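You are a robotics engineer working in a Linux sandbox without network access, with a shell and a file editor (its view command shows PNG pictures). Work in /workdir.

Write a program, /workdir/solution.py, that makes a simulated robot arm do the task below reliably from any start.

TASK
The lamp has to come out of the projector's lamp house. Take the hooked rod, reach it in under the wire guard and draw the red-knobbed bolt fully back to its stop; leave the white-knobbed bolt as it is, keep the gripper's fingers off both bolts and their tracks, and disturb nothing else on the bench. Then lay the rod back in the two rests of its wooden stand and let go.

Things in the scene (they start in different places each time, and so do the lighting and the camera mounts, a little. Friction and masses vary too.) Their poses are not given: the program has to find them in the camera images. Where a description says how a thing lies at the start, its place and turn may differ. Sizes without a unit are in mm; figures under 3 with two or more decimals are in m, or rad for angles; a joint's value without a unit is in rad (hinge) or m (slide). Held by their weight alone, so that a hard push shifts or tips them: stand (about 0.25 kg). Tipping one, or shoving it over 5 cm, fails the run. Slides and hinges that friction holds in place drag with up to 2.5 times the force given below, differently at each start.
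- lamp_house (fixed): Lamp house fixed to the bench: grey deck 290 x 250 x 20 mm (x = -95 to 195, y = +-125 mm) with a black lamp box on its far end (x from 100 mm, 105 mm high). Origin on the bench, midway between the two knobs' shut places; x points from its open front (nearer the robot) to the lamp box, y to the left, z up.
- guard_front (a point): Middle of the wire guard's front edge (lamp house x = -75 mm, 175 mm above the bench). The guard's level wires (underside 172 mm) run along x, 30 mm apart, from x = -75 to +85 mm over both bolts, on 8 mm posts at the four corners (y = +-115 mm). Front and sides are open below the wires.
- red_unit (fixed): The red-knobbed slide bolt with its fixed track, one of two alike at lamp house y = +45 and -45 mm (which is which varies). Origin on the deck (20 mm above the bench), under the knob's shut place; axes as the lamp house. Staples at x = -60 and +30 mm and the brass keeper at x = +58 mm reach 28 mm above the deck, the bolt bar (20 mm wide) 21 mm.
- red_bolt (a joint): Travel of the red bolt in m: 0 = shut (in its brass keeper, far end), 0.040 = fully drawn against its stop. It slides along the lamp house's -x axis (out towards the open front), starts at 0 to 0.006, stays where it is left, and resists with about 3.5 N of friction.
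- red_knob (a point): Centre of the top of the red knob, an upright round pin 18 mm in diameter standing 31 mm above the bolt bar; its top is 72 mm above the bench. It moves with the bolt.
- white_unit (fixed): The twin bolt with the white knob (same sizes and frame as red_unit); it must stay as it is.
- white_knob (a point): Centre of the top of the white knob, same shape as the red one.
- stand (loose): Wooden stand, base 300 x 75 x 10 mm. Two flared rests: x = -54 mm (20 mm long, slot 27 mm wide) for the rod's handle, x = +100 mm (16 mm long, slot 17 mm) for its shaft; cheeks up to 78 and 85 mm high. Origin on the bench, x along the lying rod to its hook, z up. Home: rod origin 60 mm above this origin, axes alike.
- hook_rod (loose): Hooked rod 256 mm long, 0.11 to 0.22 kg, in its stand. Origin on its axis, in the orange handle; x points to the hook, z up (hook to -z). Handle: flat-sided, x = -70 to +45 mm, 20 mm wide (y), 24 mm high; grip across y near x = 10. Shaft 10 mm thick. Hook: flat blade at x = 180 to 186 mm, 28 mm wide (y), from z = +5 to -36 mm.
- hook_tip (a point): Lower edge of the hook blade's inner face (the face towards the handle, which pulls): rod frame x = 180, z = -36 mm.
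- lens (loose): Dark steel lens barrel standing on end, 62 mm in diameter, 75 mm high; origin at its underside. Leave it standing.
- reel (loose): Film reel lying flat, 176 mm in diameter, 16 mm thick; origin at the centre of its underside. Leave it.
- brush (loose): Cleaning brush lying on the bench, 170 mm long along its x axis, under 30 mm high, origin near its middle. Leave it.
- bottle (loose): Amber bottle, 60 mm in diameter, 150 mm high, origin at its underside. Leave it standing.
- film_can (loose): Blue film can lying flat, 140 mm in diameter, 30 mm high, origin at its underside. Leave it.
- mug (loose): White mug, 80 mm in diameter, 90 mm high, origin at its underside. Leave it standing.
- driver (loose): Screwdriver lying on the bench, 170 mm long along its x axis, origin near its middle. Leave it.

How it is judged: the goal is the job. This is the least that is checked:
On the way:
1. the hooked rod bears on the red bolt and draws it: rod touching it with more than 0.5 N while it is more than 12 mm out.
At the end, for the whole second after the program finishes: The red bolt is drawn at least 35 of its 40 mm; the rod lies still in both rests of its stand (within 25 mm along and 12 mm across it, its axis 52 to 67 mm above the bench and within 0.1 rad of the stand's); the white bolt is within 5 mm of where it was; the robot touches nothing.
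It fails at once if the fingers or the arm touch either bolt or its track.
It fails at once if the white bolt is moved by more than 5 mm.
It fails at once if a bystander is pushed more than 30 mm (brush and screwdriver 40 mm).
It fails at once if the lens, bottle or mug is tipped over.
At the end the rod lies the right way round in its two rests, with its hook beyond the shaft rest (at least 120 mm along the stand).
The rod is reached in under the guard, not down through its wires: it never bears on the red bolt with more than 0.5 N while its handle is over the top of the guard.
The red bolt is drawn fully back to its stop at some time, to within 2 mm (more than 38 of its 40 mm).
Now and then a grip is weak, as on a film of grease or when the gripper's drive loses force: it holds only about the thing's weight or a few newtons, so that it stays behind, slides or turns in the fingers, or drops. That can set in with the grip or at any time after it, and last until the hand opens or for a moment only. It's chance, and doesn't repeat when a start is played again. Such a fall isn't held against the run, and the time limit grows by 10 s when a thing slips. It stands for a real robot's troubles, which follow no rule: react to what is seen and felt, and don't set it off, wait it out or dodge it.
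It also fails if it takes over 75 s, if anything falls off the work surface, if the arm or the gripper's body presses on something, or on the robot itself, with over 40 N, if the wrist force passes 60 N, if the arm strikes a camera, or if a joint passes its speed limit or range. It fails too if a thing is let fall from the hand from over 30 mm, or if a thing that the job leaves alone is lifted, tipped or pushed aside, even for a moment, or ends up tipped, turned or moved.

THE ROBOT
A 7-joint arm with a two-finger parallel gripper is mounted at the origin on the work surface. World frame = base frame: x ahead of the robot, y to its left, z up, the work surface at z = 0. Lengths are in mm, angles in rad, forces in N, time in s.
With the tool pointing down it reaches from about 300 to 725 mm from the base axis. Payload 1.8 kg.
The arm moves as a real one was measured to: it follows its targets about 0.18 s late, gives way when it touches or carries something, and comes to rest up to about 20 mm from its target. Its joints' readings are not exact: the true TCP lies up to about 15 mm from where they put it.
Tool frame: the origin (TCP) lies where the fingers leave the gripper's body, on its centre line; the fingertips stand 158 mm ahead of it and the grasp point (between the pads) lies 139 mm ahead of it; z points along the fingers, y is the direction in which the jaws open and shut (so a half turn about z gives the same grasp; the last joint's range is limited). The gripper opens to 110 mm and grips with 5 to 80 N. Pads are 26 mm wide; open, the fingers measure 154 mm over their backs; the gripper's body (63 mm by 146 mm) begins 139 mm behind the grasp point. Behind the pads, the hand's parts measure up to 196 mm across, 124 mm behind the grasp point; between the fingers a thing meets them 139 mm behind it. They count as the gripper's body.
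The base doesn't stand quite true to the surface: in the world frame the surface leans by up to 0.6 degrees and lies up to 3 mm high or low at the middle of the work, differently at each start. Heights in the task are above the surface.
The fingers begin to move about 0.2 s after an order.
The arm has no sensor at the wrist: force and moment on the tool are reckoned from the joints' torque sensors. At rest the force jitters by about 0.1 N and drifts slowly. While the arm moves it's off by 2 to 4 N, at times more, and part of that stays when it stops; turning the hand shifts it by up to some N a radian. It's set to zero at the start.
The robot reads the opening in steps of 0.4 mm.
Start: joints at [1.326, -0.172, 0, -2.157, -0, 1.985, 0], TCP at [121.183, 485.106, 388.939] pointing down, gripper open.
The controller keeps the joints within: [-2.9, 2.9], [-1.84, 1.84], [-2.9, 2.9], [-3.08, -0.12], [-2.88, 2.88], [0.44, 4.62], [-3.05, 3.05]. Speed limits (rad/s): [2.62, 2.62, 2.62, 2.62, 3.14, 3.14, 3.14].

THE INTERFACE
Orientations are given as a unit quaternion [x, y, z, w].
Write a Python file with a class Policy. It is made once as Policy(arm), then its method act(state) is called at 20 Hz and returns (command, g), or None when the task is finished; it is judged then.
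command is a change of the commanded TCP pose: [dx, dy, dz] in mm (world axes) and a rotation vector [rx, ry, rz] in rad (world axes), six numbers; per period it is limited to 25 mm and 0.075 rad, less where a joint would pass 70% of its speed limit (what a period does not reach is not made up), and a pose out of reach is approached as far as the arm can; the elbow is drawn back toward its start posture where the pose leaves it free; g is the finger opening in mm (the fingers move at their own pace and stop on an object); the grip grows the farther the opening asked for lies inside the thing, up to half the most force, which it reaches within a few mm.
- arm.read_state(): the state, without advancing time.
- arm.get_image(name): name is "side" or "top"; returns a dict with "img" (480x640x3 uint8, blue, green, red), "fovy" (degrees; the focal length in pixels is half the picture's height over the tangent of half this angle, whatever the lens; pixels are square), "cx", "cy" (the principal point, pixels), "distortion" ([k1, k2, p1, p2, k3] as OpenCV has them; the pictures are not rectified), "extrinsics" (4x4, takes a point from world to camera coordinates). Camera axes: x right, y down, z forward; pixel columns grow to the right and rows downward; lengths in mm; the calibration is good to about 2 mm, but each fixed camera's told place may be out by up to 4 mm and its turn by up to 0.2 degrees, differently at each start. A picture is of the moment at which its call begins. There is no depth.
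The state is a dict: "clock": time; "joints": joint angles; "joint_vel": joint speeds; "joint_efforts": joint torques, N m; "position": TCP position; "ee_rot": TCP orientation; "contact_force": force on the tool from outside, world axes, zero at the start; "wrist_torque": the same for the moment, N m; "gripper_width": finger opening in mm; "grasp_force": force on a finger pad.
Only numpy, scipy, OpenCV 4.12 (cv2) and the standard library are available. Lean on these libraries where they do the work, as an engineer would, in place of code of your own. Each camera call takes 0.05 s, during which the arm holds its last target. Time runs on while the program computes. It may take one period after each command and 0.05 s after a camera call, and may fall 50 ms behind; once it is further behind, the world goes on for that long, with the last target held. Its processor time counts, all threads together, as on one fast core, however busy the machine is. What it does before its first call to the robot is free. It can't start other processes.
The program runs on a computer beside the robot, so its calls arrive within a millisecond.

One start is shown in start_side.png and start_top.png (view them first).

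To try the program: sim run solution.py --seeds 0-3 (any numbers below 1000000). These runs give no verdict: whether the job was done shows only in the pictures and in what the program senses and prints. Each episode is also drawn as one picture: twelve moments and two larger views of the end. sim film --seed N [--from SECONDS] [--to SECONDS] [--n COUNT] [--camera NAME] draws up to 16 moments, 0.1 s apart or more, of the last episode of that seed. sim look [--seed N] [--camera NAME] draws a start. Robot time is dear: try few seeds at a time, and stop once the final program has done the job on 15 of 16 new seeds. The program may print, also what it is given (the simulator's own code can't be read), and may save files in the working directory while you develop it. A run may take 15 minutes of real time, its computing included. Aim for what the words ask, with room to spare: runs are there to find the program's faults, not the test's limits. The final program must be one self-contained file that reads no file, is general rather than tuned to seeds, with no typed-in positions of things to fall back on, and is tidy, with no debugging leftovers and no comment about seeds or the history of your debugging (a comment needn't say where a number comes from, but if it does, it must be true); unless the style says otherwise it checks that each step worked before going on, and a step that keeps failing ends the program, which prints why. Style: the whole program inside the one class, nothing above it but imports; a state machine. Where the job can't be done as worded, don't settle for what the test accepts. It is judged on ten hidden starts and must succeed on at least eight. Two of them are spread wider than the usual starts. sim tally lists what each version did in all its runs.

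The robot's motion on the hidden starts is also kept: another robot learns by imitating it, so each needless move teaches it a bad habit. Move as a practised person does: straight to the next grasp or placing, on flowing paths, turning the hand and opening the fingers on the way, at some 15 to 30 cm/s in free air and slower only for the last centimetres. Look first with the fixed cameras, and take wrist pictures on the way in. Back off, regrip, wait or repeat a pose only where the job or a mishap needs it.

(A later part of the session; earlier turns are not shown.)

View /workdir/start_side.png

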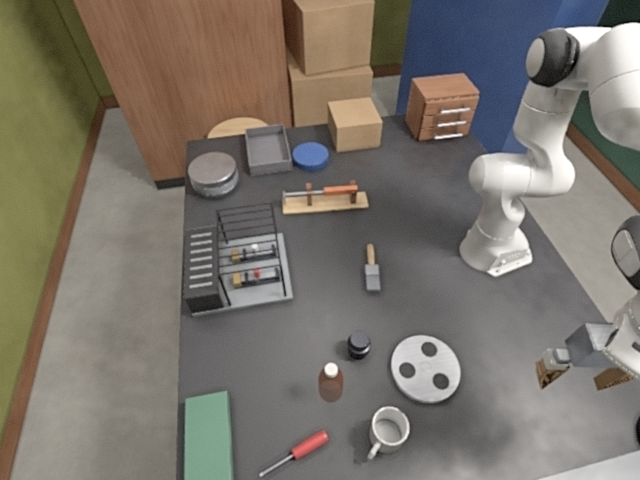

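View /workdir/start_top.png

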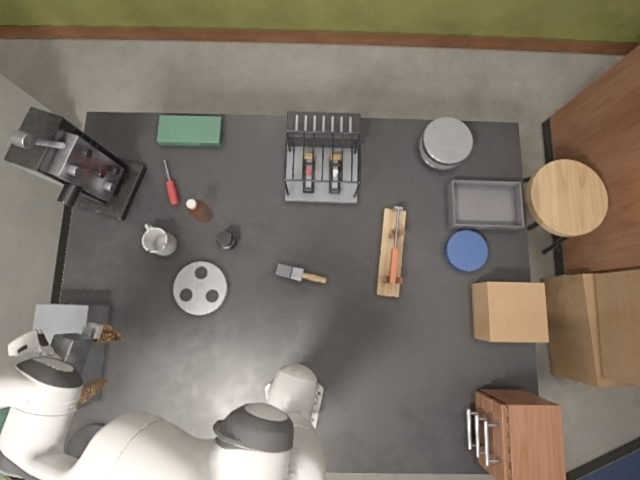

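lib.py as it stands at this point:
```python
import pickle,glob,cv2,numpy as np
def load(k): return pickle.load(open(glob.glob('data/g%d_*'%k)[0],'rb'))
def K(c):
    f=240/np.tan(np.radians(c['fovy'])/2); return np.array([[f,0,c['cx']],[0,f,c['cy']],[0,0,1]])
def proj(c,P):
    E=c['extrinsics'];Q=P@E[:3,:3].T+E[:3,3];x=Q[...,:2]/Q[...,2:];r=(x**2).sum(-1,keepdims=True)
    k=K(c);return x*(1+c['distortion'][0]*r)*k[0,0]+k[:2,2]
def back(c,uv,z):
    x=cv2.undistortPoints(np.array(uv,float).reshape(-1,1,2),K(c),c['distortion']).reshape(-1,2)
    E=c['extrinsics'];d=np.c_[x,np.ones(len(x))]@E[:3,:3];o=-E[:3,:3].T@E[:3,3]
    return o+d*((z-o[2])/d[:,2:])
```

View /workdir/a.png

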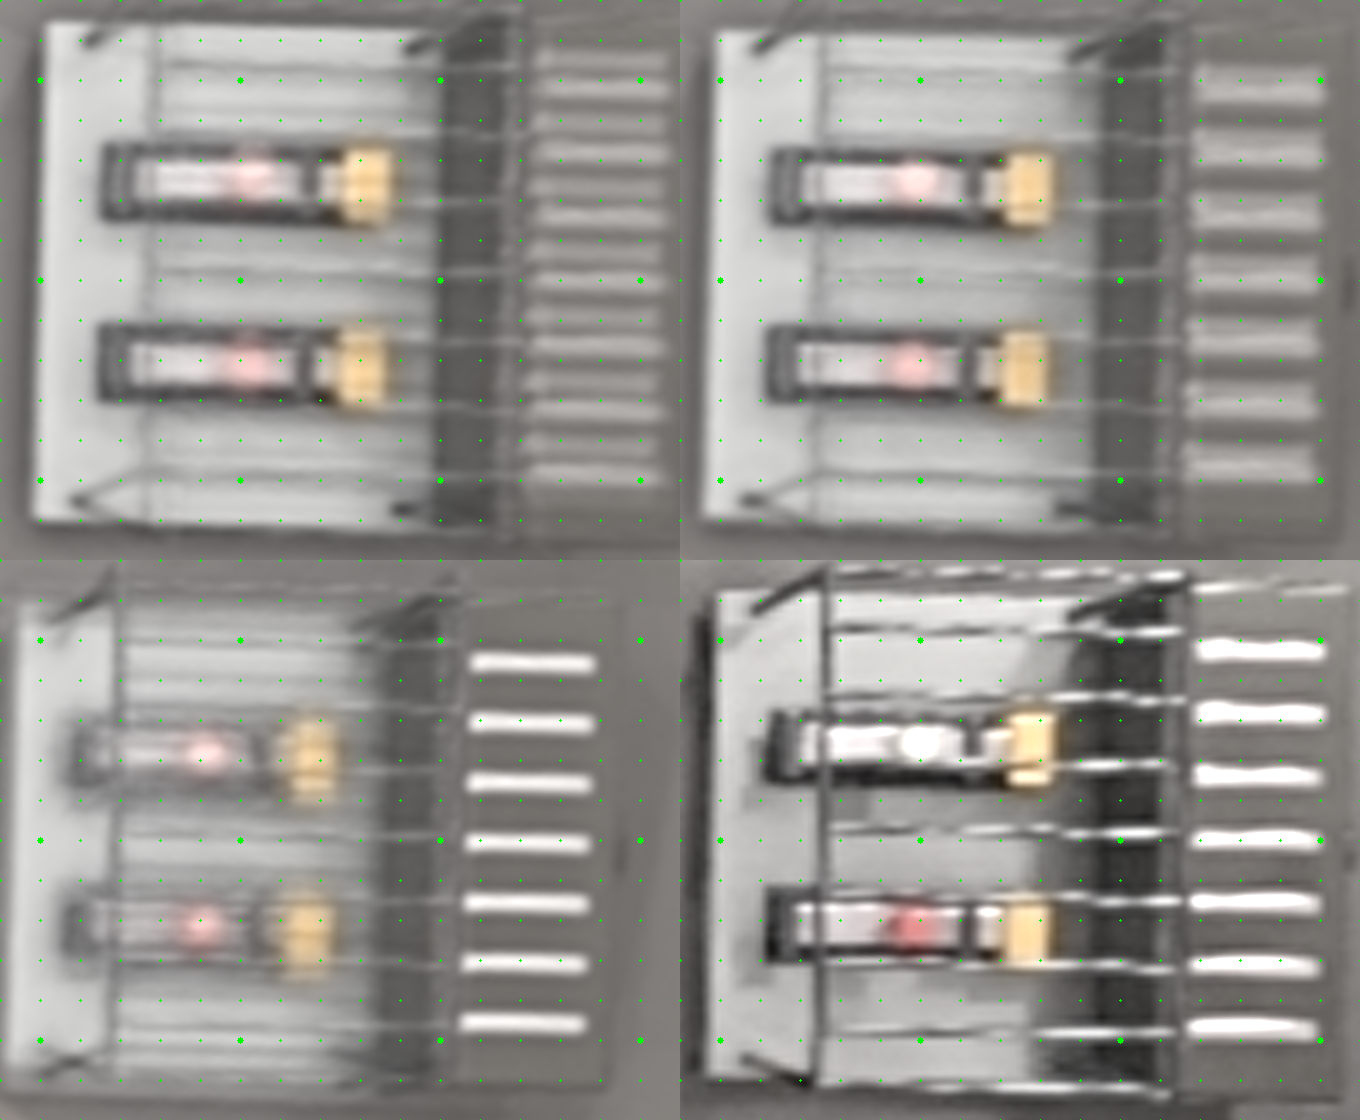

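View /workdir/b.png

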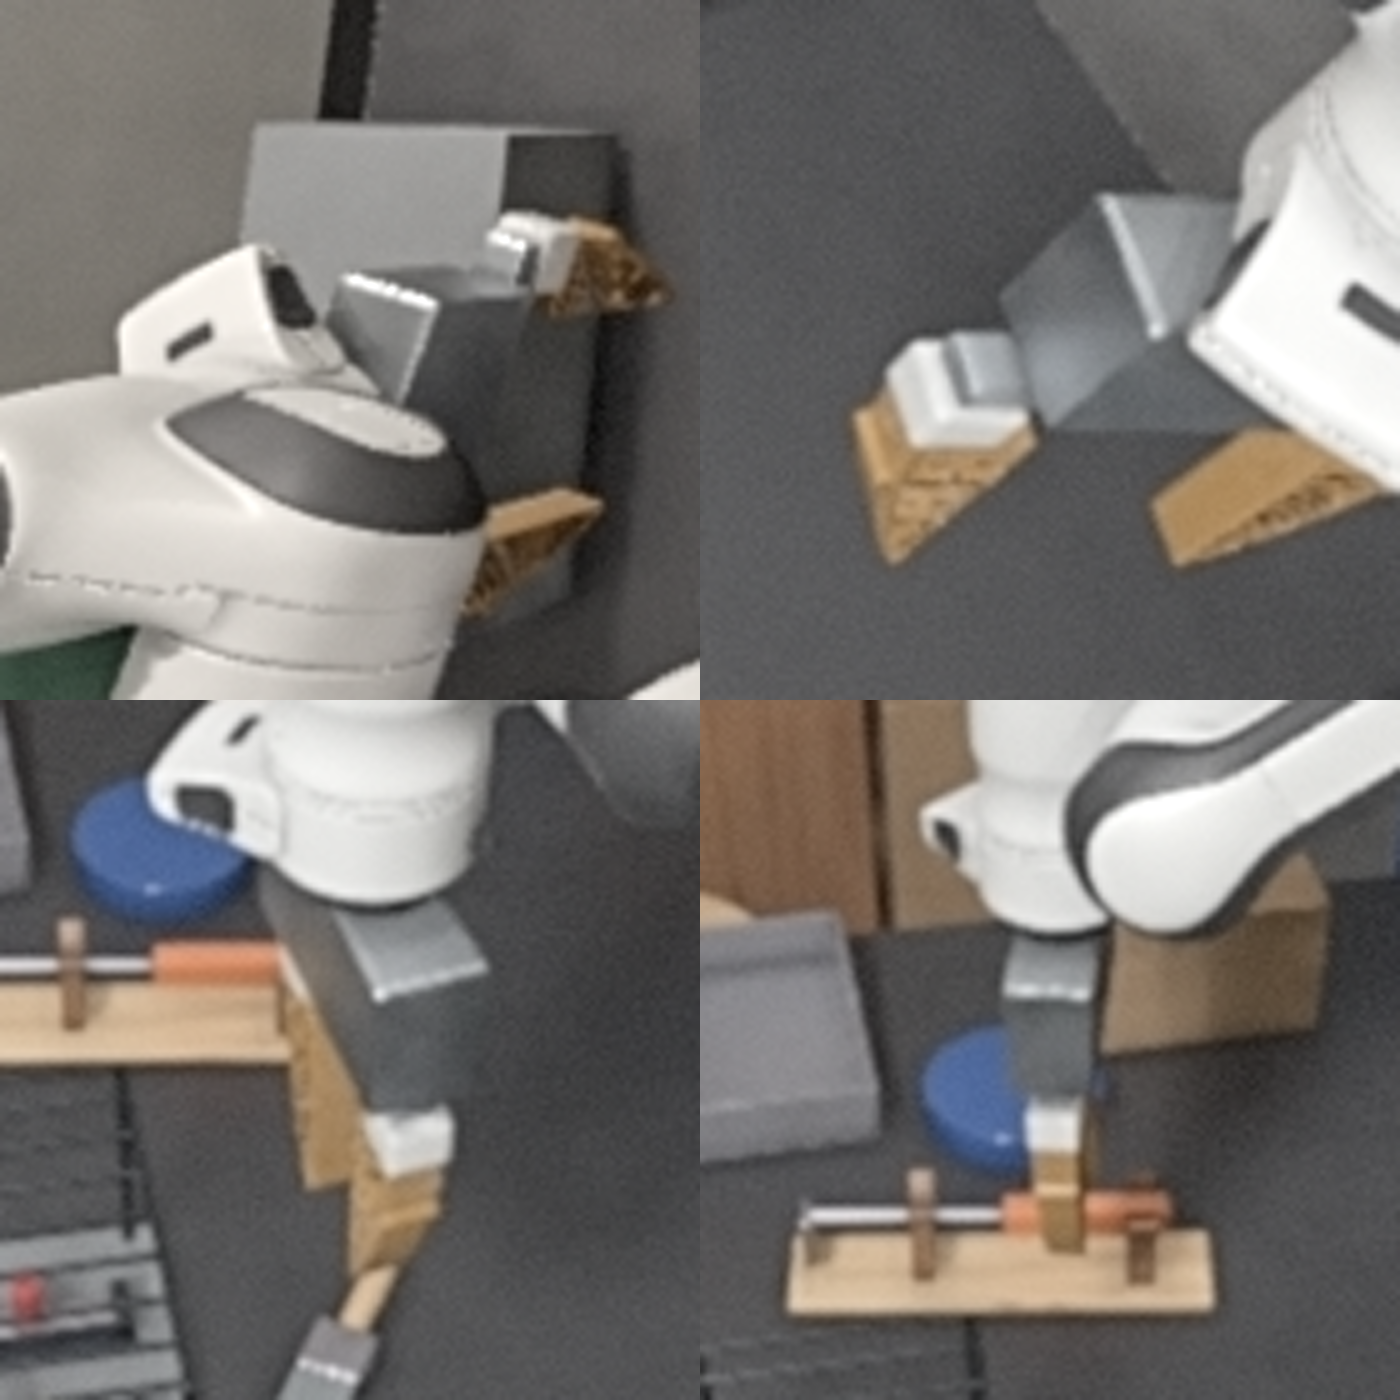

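```bash
cd /workdir; cat >> lib.py <<'E'
from scipy.spatial.transform import Rotation as R
DH=[(0,333,0),(0,0,-1),(0,316,1),(82.5,0,1),(-82.5,384,-1),(0,0,1),(88,0,1)]
def fk(q):
    T=np.eye(4);O=[]
    for (a,d,al),t in zip(DH,q):
        ca,sa=1-abs(al),al;c,s=np.cos(t),np.sin(t)
        T=T@np.array([[c,-s,0,a],[s*ca,c*ca,-sa,-sa*d],[s*sa,c*sa,ca,ca*d],[0,0,0,1]]);O.append(T)
    return O
def tcp(st):
    T=np.eye(4);T[:3,:3]=R.from_quat(st['ee_rot']).as_matrix();T[:3,3]=st['position'];return T
E
cat > v.py <<'E'
from lib import *
np.set_printoptions(suppress=True,precision=3)
log,pics=pickle.load(open('data/e1.pkl','rb'))
for i in (0,50,150): print(np.linalg.inv(fk(log[i][0]['joints'])[6])@tcp(log[i][0]))
def rect(c,im,T,f,ur,vr,s=3):
    U,V=np.meshgrid(np.arange(*ur,1/s),np.arange(*vr,1/s));P=np.stack(f(U,V),-1)@T[:3,:3].T+T[:3,3]
    uv=proj(c,P).astype(np.float32);o=cv2.remap(im,uv[...,0],uv[...,1],cv2.INTER_CUBIC)
    return o
def grid(o,ur,vr,s=3):
    o=o.clip(0,255).astype(np.uint8).copy()
    for u in range(-200,200,20):
        for v in range(-200,200,20):cv2.circle(o,((u-ur[0])*s,(v-vr[0])*s),3 if u%100==0 and v%100==0 else 1,(0,255,0),-1)
    return o
ur=(-120,120);vr=(-90,180);O=[]
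for n in('side','top'):
  A=[]
  for k in range(14):
    d=load(k);A.append(rect(d[n][0],np.mean([x['img'] for x in d[n]],0).astype(np.float32),tcp(d['st']),lambda u,v:(0*u+(13 if n=='side' else -13),u,v),ur,vr))
  O.append(np.hstack([grid(np.mean(A,0),ur,vr),grid(A[3],ur,vr)]))
cv2.imwrite('a.png',np.vstack(O))
# cap
for p in pics[1:]:
    rays=[]
    for n in('top','side'):
        c=p[n];L=fk(c['st']['joints'])[6];uv=proj(c,L[:3,3]-L[:3,2]*75)
        g=cv2.cvtColor(c['img'],cv2.COLOR_BGR2GRAY);g=cv2.GaussianBlur(g,(5,5),0)
        N,Lb,S,C=cv2.connectedComponentsWithStats((g<150).astype(np.uint8));i=Lb[int(uv[1]),int(uv[0])];print(n,uv,C[i],S[i],end=' ')
    print()
E
python3 v.py
```

View /workdir/a.png

```text
[[  1.    0.    0.    0. ]
 [ -0.    1.   -0.   -0. ]
 [  0.    0.    1.  190.5]
 [  0.    0.    0.    1. ]]
[[  1.    0.   -0.   -0. ]
 [ -0.    1.   -0.   -0. ]
 [  0.    0.    1.  190.5]
 [  0.    0.    0.    1. ]]
[[  1.   -0.    0.    0. ]
 [ -0.    1.   -0.   -0. ]
 [ -0.    0.    1.  190.5]
 [  0.    0.    0.    1. ]]
top [259.679 195.23 ] [259.539 195.604] [ 241  178   39   36 1070] side [357.21   83.082] [301.501 247.978] [     0      0    640    480 270337] 
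top [430.261 213.632] [321.714 232.823] [     0      0    640    480 269405] side [320.026  63.579] [306.287 245.036] [     0      0    640    480 271782] 
top [427.607 214.403] [321.877 233.225] [     0      0    640    480 269437] side [317.66   74.604] [307.045 244.215] [     0      0    640    480 272353] 
top [321.688 208.685] [325.198 233.83 ] [     0      0    640    480 269117] side [337.184 110.495] [303.569 246.084] [     0      0    640    480 271641] 
top [321.455 208.651] [321.795 208.854] [305 193  35  32 824] side [337.232 110.518] [303.546 246.08 ] [     0      0    640    480 271518] 
top [322.215 208.809] [325.118 233.835] [     0      0    640    480 269119] side [337.188 110.186] [303.477 246.2  ] [     0      0    640    480 271702] 
top [322.293 210.437] [325.116 233.836] [     0      0    640    480 269165] side [337.876 112.754] [303.475 246.119] [     0      0    640    480 271752]
```

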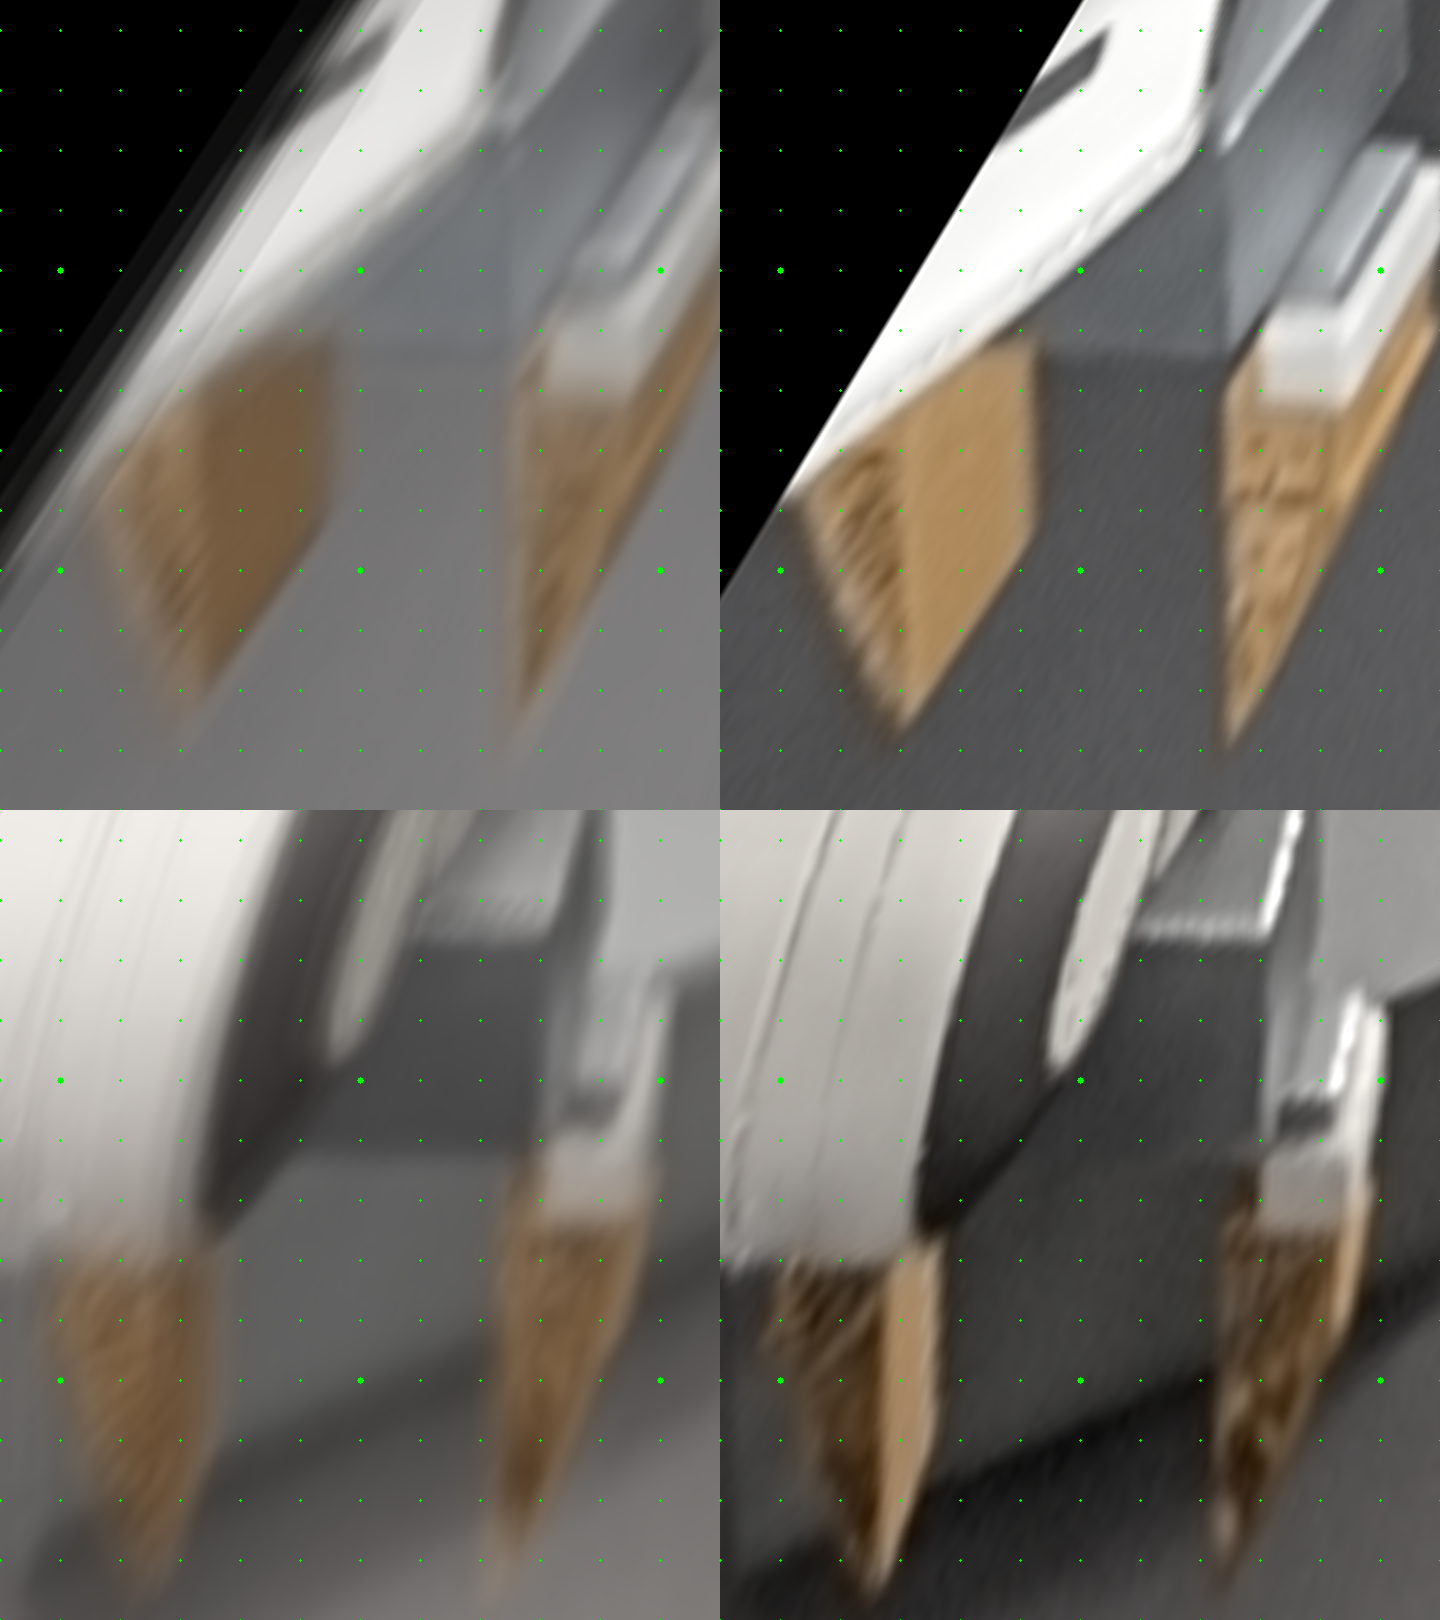

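```bash
cd /workdir; cat > vis.py <<'E'
from collections import deque

import cv2
import numpy as np
from scipy.spatial.transform import Rotation


class Policy:
    # Layout of the estimated state.
    CAMERA = {"top": slice(0, 6), "side": slice(6, 12)}  # mount errors: shift, turn
    BENCH = slice(12, 15)   # height, lean about y, lean about x
    HOUSE = slice(15, 18)   # x, y, yaw
    STAND = slice(18, 21)   # x, y, yaw
    JOINTS = slice(21, 28)  # errors of the joint readings
    PLAY = slice(28, 31)    # what those leave unexplained of the hand's position
    ROD = slice(31, 37)     # pose in the stand, in the hand or on the bench
    BOLT = 37               # travel of the red bolt
    PRIOR = np.r_[([2.5] * 3 + [0.002] * 3) * 2, 2, 0.005, 0.005, [20, 20, 0.1] * 2,
                  [0.005] * 7, [1] * 3, 5, 1.5, 0.5, 0.015, 0.003, 0.01, 3]

    # Modified Denavit-Hartenberg table: a, d, sine of alpha.
    LINKS = ((0, 333, 0), (0, 0, -1), (0, 316, 1), (82.5, 0, 1), (-82.5, 384, -1), (0, 0, 1), (88, 0, 1))
    WRIST_TO_TCP = 190.5
    TCP_TO_GRIP = 139.0

    F = dict(z0=25,zk=75,t=40,tt=2,cx=16,c0=8,c1=36,cz0=8,cz1=45,bx=31,by=73,bz0=0,bz1=-72,cr=39,cw=47,ch=75,cox=0,coy=0,ctx=0,cty=0)

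    def __init__(self, arm):
        cv2.setNumThreads(1)
        self.arm = arm
        self.x = np.zeros(len(self.PRIOR))
        self.cov = np.diag(self.PRIOR ** 2)
        self.rod_place = "stand"
        self.red_y = 45.0

    # ------------------------------------------------------------------ geometry

    @staticmethod
    def frame(x=0.0, y=0.0, z=0.0, yaw=0.0, pitch=0.0, roll=0.0):
        (ca, cb, cc), (sa, sb, sc) = np.cos([yaw, pitch, roll]), np.sin([yaw, pitch, roll])
        return np.array([[ca * cb, ca * sb * sc - sa * cc, ca * sb * cc + sa * sc, x],
                         [sa * cb, sa * sb * sc + ca * cc, sa * sb * cc - ca * sc, y],
                         [-sb, cb * sc, cb * cc, z], [0, 0, 0, 1]])

    @staticmethod
    def pose(frame):
        return np.r_[frame[:3, 3], Rotation.from_matrix(frame[:3, :3]).as_euler("ZYX")]

    @staticmethod
    def apply(frame, points):
        return np.asarray(points, float) @ frame[:3, :3].T + frame[:3, 3]

    def link_frame(self, joints, count=7):
        frame = np.eye(4)
        for (a, d, sa), c, s in zip(self.LINKS[:count], np.cos(joints), np.sin(joints)):
            ca = 1 - abs(sa)
            frame = frame @ [[c, -s, 0, a], [s * ca, c * ca, -sa, -sa * d], [s * sa, c * sa, ca, ca * d], [0, 0, 0, 1]]
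        return frame

    def frame_of(self, thing, x=None, joints=None):
        """World frame of a thing. The grip frame lies between the pads, with z up the fingers."""
        x = self.x if x is None else x
        joints = self.sensed["joints"] if joints is None else joints
        if thing == "bench":
            height, pitch, roll = x[self.BENCH]
            return self.frame(500, 0, height, 0, pitch, roll) @ self.frame(-500)
        if thing in ("house", "stand"):
            px, py, yaw = x[self.HOUSE if thing == "house" else self.STAND]
            return self.frame_of("bench", x) @ self.frame(px, py, 0, yaw)
        if thing == "knob":
            return self.frame_of("house", x) @ self.frame(-x[self.BOLT], self.red_y)
        if thing == "rod":
            return self.frame_of(self.rod_place, x, joints) @ self.frame(*x[self.ROD])
        if thing == "wrist":
            frame = self.link_frame(joints + x[self.JOINTS], 6) @ self.frame(88, roll=-np.pi / 2)
        else:
            frame = self.link_frame(joints + x[self.JOINTS]) @ self.frame(
                z=self.WRIST_TO_TCP + self.TCP_TO_GRIP, roll=np.pi)
        frame[:3, 3] += x[self.PLAY]
        return frame

    def extrinsics(self, picture, x=None):
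        error = (self.x if x is None else x)[self.CAMERA[picture["name"]]]
        return self.frame(*error) @ picture["extrinsics"]

    def project(self, picture, frame, points, x=None):
        local = self.apply(self.extrinsics(picture, x) @ frame, np.reshape(points, (-1, 3)))
        return cv2.projectPoints(local, np.zeros(3), np.zeros(3), picture["matrix"], picture["distortion"])[0][:, 0]

    # ------------------------------------------------------------------ shapes

    @staticmethod
    def box(colour, xs, ys, zs, upper_ys=None):
        """A solid is a colour and two rings of corners, the lower and the upper."""
        rings = [[(xs[0], y[0], z), (xs[1], y[0], z), (xs[1], y[1], z), (xs[0], y[1], z)]
                 for z, y in zip(zs, (sorted(ys), sorted(upper_ys or ys)))]
        return np.array(colour, float), np.array(rings, float)

    @staticmethod
    def cylinder(colour, x, y, radius, zs):
        turn = np.linspace(0, 2 * np.pi, 16, endpoint=False)
        rings = [np.c_[x + radius * np.cos(turn), y + radius * np.sin(turn), np.full(16, z)] for z in zs]
        return np.array(colour, float), np.array(rings)

    def house_shape(self):
        dark, steel = (60, 58, 58), (170, 168, 168)
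        shape = {"deck": [self.box((150, 152, 148), (-95, 195), (-125, 125), (0, 20))]}
        for name, y in (("right", -45), ("left", 45)):
            shape[name] = [self.box(dark, (-70, 70), (y - 20, y + 20), (20, 28)),
                           self.box(steel, (-52, 50), (y - 10, y + 10), (30, 41)),
                           self.box(dark, (-64, -56), (y - 18, y + 18), (28, 48)),
                           self.box(dark, (26, 34), (y - 18, y + 18), (28, 48)),
                           self.box((95, 155, 185), (46, 70), (y - 19, y + 19), (28, 48)),
                           self.cylinder((85, 85, 190) if y == self.red_y else (215, 215, 215), -3, y, 9, (41, 72))]
        shape["lamp box"] = [self.box((75, 76, 78), (100, 195), (-125, 125), (20, 105))]
        shape["vents"] = [self.box((190, 190, 190), (117.5, 177.5), (y - 4, y + 4), (105, 106))
                          for y in range(-90, 91, 30)]
        return shape

    def rod_shape(self):
        steel = (195, 190, 190)
        return {"handle": [self.box((95, 140, 230), (-70, 45), (-10, 10), (-12, 12))],
                "shaft": [self.box(steel, (45, 180), (-4, 4), (-4, 4)),
                          self.box((170, 168, 168), (180, 186), (-14, 14), (-36, 5))]}

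    def stand_shape(self):
        return {"base": [self.box((140, 180, 215), (-120, 180), (-37.5, 37.5), (0, 10))]}

    def finger_shape(self, side, opening):
        amber, inner = (75, 125, 170), opening / 2
        f=self.F
        def ys(a, b):
            return side * (inner + a), side * (inner + b)
        return [self.box(amber, (-13, 13), ys(0, f['tt']), (-19, 139-f['zk']), ys(0, f['t'])),
                self.box(amber, (-13, 13), ys(0, f['t']), (139-f['zk'], 139-f['z0'])),
                self.box((235, 235, 235), (-f['cx'], f['cx']), ys(f['c0'], f['c1']), (139-f['cz1'], 139-f['cz0']))]

    def hand_shape(self, picture):
        f=self.F
        grip = self.frame_of("grip", joints=picture["joints"])
        near = np.sign(np.linalg.inv(self.extrinsics(picture) @ grip)[1, 3])
        return {"far finger": self.finger_shape(-near, picture["opening"]),
                "finger": self.finger_shape(near, picture["opening"]),
                "body": [self.box((125, 120, 115), (-f['bx'], f['bx']), (-f['by'], f['by']), (139-f['bz0'], 139-f['bz1']))]}

    def wrist_shape(self):
        f=self.F
        s= {"housing": [self.cylinder((230, 230, 230), 0, 0, f['cw'], (-60, -3))],
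                "cap": [self.cylinder((85, 85, 88), 0, 0, f['cr'], (-3, 0))]}
        T=self.frame(f['cox'],f['coy'],f['ch'],0,f['cty']/100,f['ctx']/100)
        return {k:[(c,self.apply(T,r)) for c,r in v] for k,v in s.items()}

    # ------------------------------------------------------------------ vision

    def take_picture(self, name):
        state = self.arm.read_state()
        picture = dict(self.arm.get_image(name), name=name, joints=state["joints"], opening=state["gripper_width"])
        focal = picture["img"].shape[0] / 2 / np.tan(np.radians(picture["fovy"]) / 2)
        picture["matrix"] = np.array([[focal, 0, picture["cx"]], [0, focal, picture["cy"]], [0, 0, 1]])
        return picture

    def draw(self, picture, frame, solids, canvas, corner, scale):
        """Paints solids, in the order given, on an enlarged cut-out of the picture."""
        eye = np.linalg.inv(self.extrinsics(picture) @ frame)[:3, 3]
        for colour, rings in solids:
            count = rings.shape[1]
            pixels = (self.project(picture, frame, rings) - corner + 0.5) * scale - 0.5
            pixels = np.round(pixels * 16).astype(np.int32)
            first, second = np.arange(count), np.roll(np.arange(count), -1)
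            faces = [first[::-1], first + count, *np.c_[first, second, second + count, first + count]]
            a, b, c = rings.reshape(-1, 3)[np.array([face[:3] for face in faces]).T]
            normals = np.cross(b - a, c - b)
            normals /= np.linalg.norm(normals, axis=1, keepdims=True)
            shades = 0.72 + 0.28 * normals @ frame[2, :3]
            for i in np.flatnonzero(np.sum(normals * (eye - a), axis=1) > 0):
                cv2.fillConvexPoly(canvas, pixels[faces[i]], (colour * shades[i]).tolist(), shift=4)

    @staticmethod
    def features(image):
        """Fine brightness detail and broader colour contrast, both blind to even lighting."""
        luma, red, blue = cv2.split(cv2.cvtColor(image.astype(np.float32), cv2.COLOR_BGR2YCrCb))
        def band(channel, fine, coarse):
            return cv2.GaussianBlur(channel, None, fine) - cv2.GaussianBlur(channel, None, coarse)
        return cv2.merge([band(luma, 0.6, 2), 4 * band(red, 1, 3), 4 * band(blue, 1, 3)])

    def match(self, picture, scene, frame, solids, reach):
        """Finds the shift, up to reach pixels, that lays the drawn solids over the picture.

        Returns the correlation, the shift and its covariance.
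        """
        scale, margin = 4, 6
        outline = self.project(picture, frame, np.concatenate([rings.reshape(-1, 3) for _, rings in solids]))
        low = np.floor(outline.min(0)).astype(int) - margin
        high = np.ceil(outline.max(0)).astype(int) + margin
        if (low < reach).any() or (high + reach > picture["img"].shape[1::-1]).any():
            return 0.0, None, None
        window = picture["img"][low[1] - reach:high[1] + reach, low[0] - reach:high[0] + reach]
        backdrop = cv2.blur(cv2.medianBlur(window, 17), (7, 7))[reach:-reach, reach:-reach]
        canvas = cv2.resize(backdrop, None, fx=scale, fy=scale)
        for part_frame, parts in scene:
            self.draw(picture, part_frame, parts, canvas, low, scale)
        drawn = cv2.resize(canvas, tuple(high - low), interpolation=cv2.INTER_AREA)
        mask = np.zeros(drawn.shape[:2], np.uint8)
        for _, rings in solids:
            hull = cv2.convexHull(np.round(self.project(picture, frame, rings) - low).astype(np.int32))
            cv2.fillConvexPoly(mask, hull, 1)
        mask = cv2.dilate(mask, np.ones((5, 5), np.uint8)).astype(np.float32)
        template, seen = self.features(drawn) * mask[..., None], self.features(window)
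        energy = cv2.matchTemplate(np.sum(seen ** 2, axis=2), mask, cv2.TM_CCORR) * np.sum(template ** 2)
        scores = cv2.matchTemplate(seen, template, cv2.TM_CCORR) / np.sqrt(np.maximum(energy, 1.0))
        _, score, _, (u, v) = cv2.minMaxLoc(scores)
        self.dbg=(drawn,window[reach:-reach, reach:-reach],mask)
        if min(u, v) == 0 or max(u, v) == 2 * reach or score <= 0:
            return 0.0, None, None
        peak = scores[v - 1:v + 2, u - 1:u + 2].astype(float)
        slope = np.array([peak[1, 2] - peak[1, 0], peak[2, 1] - peak[0, 1]]) / 2
        twist = (peak[0, 2] + peak[2, 0] - peak[0, 0] - peak[2, 2]) / 4
        sharpness = np.array([[2 * score - peak[1, 0] - peak[1, 2], twist], [twist, 2 * score - peak[0, 1] - peak[2, 1]]])
        if np.linalg.det(sharpness) <= 0:
            return 0.0, None, None
        step = np.clip(np.linalg.solve(sharpness, slope), -1, 1)
        noise = 0.2 ** 2 * np.eye(2) + 0.03 * (1 - score) * np.linalg.inv(sharpness)
        return score + slope @ step / 2, np.array([u, v]) - reach + step, noise

    def sight(self, picture, scene, thing, solids, reach=5):
        """A sighting of part of a thing: the pixel at which the part's centre is seen."""
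        frame = self.frame_of(thing, joints=picture["joints"])
        score, shift, noise = self.match(picture, scene, frame, solids, reach)
        centre = np.mean([rings.mean((0, 1)) for _, rings in solids], axis=0)
        def predict(x):
            return self.project(picture, self.frame_of(thing, x, picture["joints"]), centre, x)[0]
        return {"score": score, "predict": predict, "noise": noise, "shift": shift,
                "pixel": None if shift is None else predict(self.x) + shift}

    def fuse(self, sightings):
        """Kalman update by each believable sighting; returns how many those were."""
        used = 0
        for sighting in sightings:
            if sighting["score"] < 0.4:
                continue
            predict = sighting["predict"]
            expected = predict(self.x)
            steps = self.PRIOR * 1e-2
            jacobian = np.array([predict(x) - expected for x in self.x + np.diag(steps)]).T / steps
            spread = jacobian @ self.cov @ jacobian.T + sighting["noise"]
            residual = sighting["pixel"] - expected
            sighting["chi"]=residual @ np.linalg.solve(spread, residual)
            if residual @ np.linalg.solve(spread, residual) > 16:
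                continue
            gain = np.linalg.solve(spread, jacobian @ self.cov).T
            self.x = self.x + gain @ residual
            self.cov = self.cov - gain @ spread @ gain.T
            used += 1
        return used

    def scene(self, picture, thing, shape):
        return [(self.frame_of(thing, joints=picture["joints"]), sum(shape.values(), []))]

    def plan_view(self, picture, height):
        """The picture laid flat on a level plane: rows run along x and columns along y, 4 mm apart."""
        grid = np.stack(np.meshgrid(np.arange(150, 1000, 40.0), np.arange(-620, 560, 40.0), [height], indexing="ij"), -1)
        rows, columns = grid.shape[:2]
        pixels = self.project(picture, self.frame_of("bench"), grid + (18, 18, 0)).reshape(rows, columns, 2)
        pixels = cv2.resize(pixels.astype(np.float32), None, fx=10, fy=10)
        return cv2.remap(picture["img"], pixels, None, cv2.INTER_LINEAR).astype(np.float32)

    def search(self, plan, rectangles, yaws):
        """Best place and yaw in a plan view of a pattern of bright rectangles (x, y, length, width)."""
        best = (-1.0, None)
        radius = int(max(np.hypot(abs(x) + l / 2, abs(y) + w / 2) for x, y, l, w in rectangles) / 4) + 4
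        gx, gy = np.mgrid[-radius:radius + 1, -radius:radius + 1] * 4.0
        plan = cv2.GaussianBlur(plan, None, 0.8)
        for yaw in yaws:
            along, across = gx * np.cos(yaw) + gy * np.sin(yaw), gy * np.cos(yaw) - gx * np.sin(yaw)
            depth = np.max([np.minimum(l / 2 - abs(along - x), w / 2 - abs(across - y)) for x, y, l, w in rectangles], axis=0)
            mask = (depth > -14).astype(np.float32)
            pattern = np.clip(0.5 + depth / 6, 0, 1).astype(np.float32)
            pattern = (pattern - pattern[mask > 0].mean()) * mask
            _, score, _, (u, v) = cv2.minMaxLoc(cv2.matchTemplate(plan, pattern, cv2.TM_CCORR))
            if score > best[0]:
                best = (score, np.array([150 + 4 * (v + radius), -620 + 4 * (u + radius), yaw]))
        return best[1]

    def fixture_sightings(self, picture):
        house, stand, rod = self.house_shape(), self.stand_shape(), self.rod_shape()
        scene = self.scene(picture, "house", house)
        found = [self.sight(picture, scene, "house", house[part], 6) for part in ("vents", "left", "right")]
        scene = self.scene(picture, "stand", stand) + self.scene(picture, "rod", rod)
        for ends in ((-120, -80), (130, 180)):
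            found.append(self.sight(picture, scene, "stand", [self.box((0, 0, 0), ends, (-37.5, 37.5), (0, 10))], 8))
        return found + [self.sight(picture, scene, "rod", rod[part], 8) for part in ("handle", "shaft")]

    def survey(self, pictures):
        top = pictures[0]
        vents = [(0, y, 60, 8) for y in range(-90, 91, 30)]
        px, py, yaw = self.search(self.plan_view(top, 105).mean(2), vents, np.arange(-1.3, 1.31, 0.08))
        self.x[self.HOUSE] = px - 147.5 * np.cos(yaw), py - 147.5 * np.sin(yaw), yaw
        plan = self.plan_view(top, 10)
        px, py, yaw = self.search(np.clip(plan[..., 2] - plan[..., 0], 0, 50), [(0, 0, 300, 80)], np.arange(-1.5, 1.51, 0.07))
        self.x[self.STAND] = px - 30 * np.cos(yaw), py - 30 * np.sin(yaw), yaw
        self.x[self.ROD] = 0, 0, 60, 0, 0, 0
        self.x[self.BOLT] = 3
        red=[]
        for y in (45,-45):
            r=0
            for p in pictures:
                u,v=self.project(p,self.frame_of("house"),(-3,y,62))[0].round().astype(int)
                w=p["img"][v-5:v+6,u-5:u+6].astype(float)
                r+=np.sort((w[...,2]-w[...,1]).ravel())[-15:].mean()
            red.append(r)
        self.red_y=45.0 if red[0]>red[1] else -45.0
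        self.red=red
        start = self.x.copy()
        for _ in range(3):
            sightings = sum((self.fixture_sightings(p) for p in pictures), [])
            self.x[:15]=0
            self.cov = np.diag(self.PRIOR ** 2)
            self.x[self.ROD] = 0, 0, 60, 0, 0, 0
            self.fuse(sightings)
        return sightings
E
cat >> lib.py <<'E'
np.set_printoptions(suppress=True,precision=2,linewidth=200)
def mk(c,name,st):
    return dict(c,name=name,joints=st['joints'],opening=st['gripper_width'],matrix=K(c))
def tile(ims,s=4,W=1600):
    ims=[cv2.resize(i,None,fx=s,fy=s,interpolation=cv2.INTER_CUBIC) for i in ims];rows=[];cur=[];w=0
    for i in ims:
        if w+i.shape[1]>W and cur: rows.append(cur);cur=[];w=0
        cur.append(i);w+=i.shape[1]+4
    rows.append(cur);O=[]
    for r in rows:
        o=np.zeros((max(i.shape[0] for i in r)+4,W,3),np.uint8);x=0
        for i in r:o[:i.shape[0],x:x+i.shape[1]]=i[:,:W];x+=i.shape[1]+4
        O.append(o)
    return np.vstack(O)
E
cat > t1.py <<'E'
from lib import *
import vis,time
ims=[]
for k in range(14):
    d=load(k);P=vis.Policy(None);P.sensed=d['st'];pics=[mk(d[n][0],n,d['st']) for n in('top','side')]
    t=time.time();S=P.survey(pics)
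    print(k,round(time.time()-t,2),P.x[P.HOUSE],P.x[P.STAND],P.x[P.ROD],np.round(P.red),'\n   ',np.array([s['score'] for s in S]),np.array([s.get('chi',-1) for s in S]).round(1))
    if k in(3,5):
      for p in pics:
        for th,sh in(('house',P.house_shape()),('stand',P.stand_shape())):
            sc=P.scene(p,th,sh)+(P.scene(p,'rod',P.rod_shape()) if th=='stand' else [])
            P.match(p,sc,*sc[0],5);ims+=P.dbg[:2]
cv2.imwrite('a.png',tile(ims))
E
python3 t1.py
```

View /workdir/a.png

```text
0 1.35 [677.7  -96.7   -0.67] [ 384.86 -380.69   -0.37] [-13.32  -0.01  59.86  -0.     0.    -0.  ] [  7. 119.] 
    [0.95 0.72 0.7  0.78 0.74 0.71 0.67 0.89 0.62 0.74 0.76 0.68 0.74 0.57] [0.  0.8 5.8 0.  0.4 5.8 0.9 1.9 1.4 1.6 0.7 2.4 1.6 0.5]
1 1.27 [609.99 -22.79   0.38] [ 354.37 -274.33   -0.41] [-15.73   0.43  59.84   0.     0.     0.  ] [-2. 92.] 
    [0.98 0.77 0.77 0.79 0.76 0.7  0.68 0.96 0.57 0.63 0.8  0.71 0.79 0.71] [0.  1.1 0.  0.  1.1 7.9 2.  0.8 2.6 1.3 0.8 0.1 0.6 0.5]
2 1.32 [604.08   1.21  -0.48] [ 435.73 -359.96   -0.33] [-16.96   0.35  59.82  -0.     0.    -0.  ] [ 7. 85.] 
    [0.98 0.73 0.74 0.78 0.73 0.69 0.63 0.95 0.65 0.69 0.77 0.66 0.75 0.57] [0.  0.8 0.4 0.  0.5 9.6 1.7 0.8 2.8 0.1 5.6 1.9 1.4 0.5]
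3 1.15 [605.98 -31.94  -0.02] [ 446.45 -347.32   -0.19] [-16.62   0.51  59.92  -0.    -0.    -0.  ] [  7. 124.] 
    [0.95 0.7  0.7  0.79 0.67 0.71 0.49 0.93 0.67 0.69 0.75 0.6  0.75 0.59] [0.  0.5 0.4 0.  0.2 9.3 1.1 0.3 0.3 0.6 1.3 0.6 1.5 0.8]
4 1.45 [675.35 -51.53   0.11] [ 441.74 -212.43   -0.42] [-10.63   0.56  60.14  -0.     0.    -0.  ] [  8. 121.] 
    [0.93 0.72 0.72 0.74 0.7  0.62 0.62 0.97 0.67 0.57 0.72 0.53 0.72 0.6 ] [ 0.   0.3  0.   0.   1.3  3.3  2.4  0.4  2.2 13.   4.6  1.8  1.6  0.6]
5 1.17 [636.17  99.86   0.12] [ 439.53 -226.87   -0.2 ] [-18.1   -0.05  59.86  -0.     0.    -0.  ] [123.   6.] 
    [0.97 0.74 0.74 0.78 0.72 0.73 0.63 0.96 0.66 0.55 0.67 0.66 0.75 0.61] [ 0.   0.   0.7  0.   1.5 10.7  2.5  0.1  1.4  0.7  3.9  1.2  1.4  0.1]
6 1.18 [567.77   2.04   0.25] [ 397.92 -293.15   -0.12] [-13.54  -0.02  59.95   0.     0.     0.  ] [108.  12.] 
    [0.98 0.72 0.76 0.68 0.68 0.59 0.61 0.96 0.61 0.62 0.64 0.63 0.7  0.63] [0.  0.  4.6 0.  0.5 4.3 3.4 0.  3.6 0.5 1.4 0.1 0.5 1.5]
7 1.22 [585.3  50.2  -0.3] [ 349.68 -275.79   -0.22] [-7.73 -0.18 59.92 -0.   -0.   -0.  ] [ 2. 89.] 
    [0.97 0.67 0.63 0.76 0.73 0.64 0.55 0.95 0.57 0.71 0.71 0.71 0.78 0.7 ] [0.  0.5 0.4 0.  0.4 2.3 0.2 0.  0.4 0.9 3.1 2.2 0.7 0.1]
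8 1.19 [610.54 129.29  -0.13] [ 439.54 -330.92   -0.22] [-10.47  -0.35  60.08  -0.     0.    -0.  ] [120.   6.] 
    [0.99 0.79 0.65 0.7  0.69 0.69 0.64 0.96 0.62 0.55 0.58 0.69 0.6  0.64] [0.  2.5 0.5 0.  0.4 2.8 1.3 1.4 2.7 1.6 0.3 3.4 1.8 0.3]
9 1.18 [ 588.27 -117.88    0.25] [ 396.66 -283.36   -0.37] [-9.88  0.4  59.91 -0.01  0.   -0.  ] [107.   8.] 
    [0.98 0.74 0.69 0.8  0.76 0.68 0.67 0.93 0.65 0.55 0.75 0.51 0.74 0.56] [0.  0.4 0.1 0.  0.9 3.  0.7 3.3 2.1 2.3 4.5 0.9 0.4 0.1]
10 1.28 [655.77  45.92  -0.4 ] [ 453.15 -335.32   -0.44] [-7.85 -0.24 59.99 -0.    0.   -0.  ] [ 5. 96.] 
    [0.93 0.7  0.7  0.82 0.77 0.72 0.68 0.97 0.59 0.71 0.82 0.75 0.78 0.67] [0.  0.2 4.4 0.  1.9 1.7 1.1 1.9 1.2 1.1 0.3 2.1 0.3 0.1]
11 1.41 [555.29   4.09   0.12] [ 370.47 -252.6    -0.13] [-12.3    0.21  60.07   0.     0.     0.  ] [102.   4.] 
    [0.98 0.71 0.82 0.73 0.7  0.71 0.62 0.95 0.7  0.67 0.53 0.57 0.64 0.62] [0.1 2.4 1.5 0.  1.2 4.5 2.5 1.2 1.3 0.6 1.8 0.  1.4 0.8]
12 1.18 [617.39   0.3    0.11] [ 449.57 -314.65   -0.39] [-16.46   0.04  59.94   0.     0.     0.  ] [ 3. 76.] 
    [0.99 0.77 0.77 0.71 0.64 0.67 0.49 0.91 0.57 0.39 0.7  0.61 0.59 0.47] [ 0.   0.2  1.7  0.   0.7  9.9  0.8  0.2  1.5 -1.   1.8  1.9  0.5  1. ]
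13 1.29 [684.24  22.43   0.23] [ 463.43 -261.83   -0.13] [-13.33   0.41  59.91   0.     0.     0.  ] [  2. 116.] 
    [0.98 0.77 0.81 0.79 0.73 0.68 0.55 0.94 0.68 0.71 0.72 0.57 0.75 0.54] [0.  0.  0.4 0.  1.1 5.1 1.6 2.5 2.3 0.2 1.4 0.9 0.8 0.8]
```

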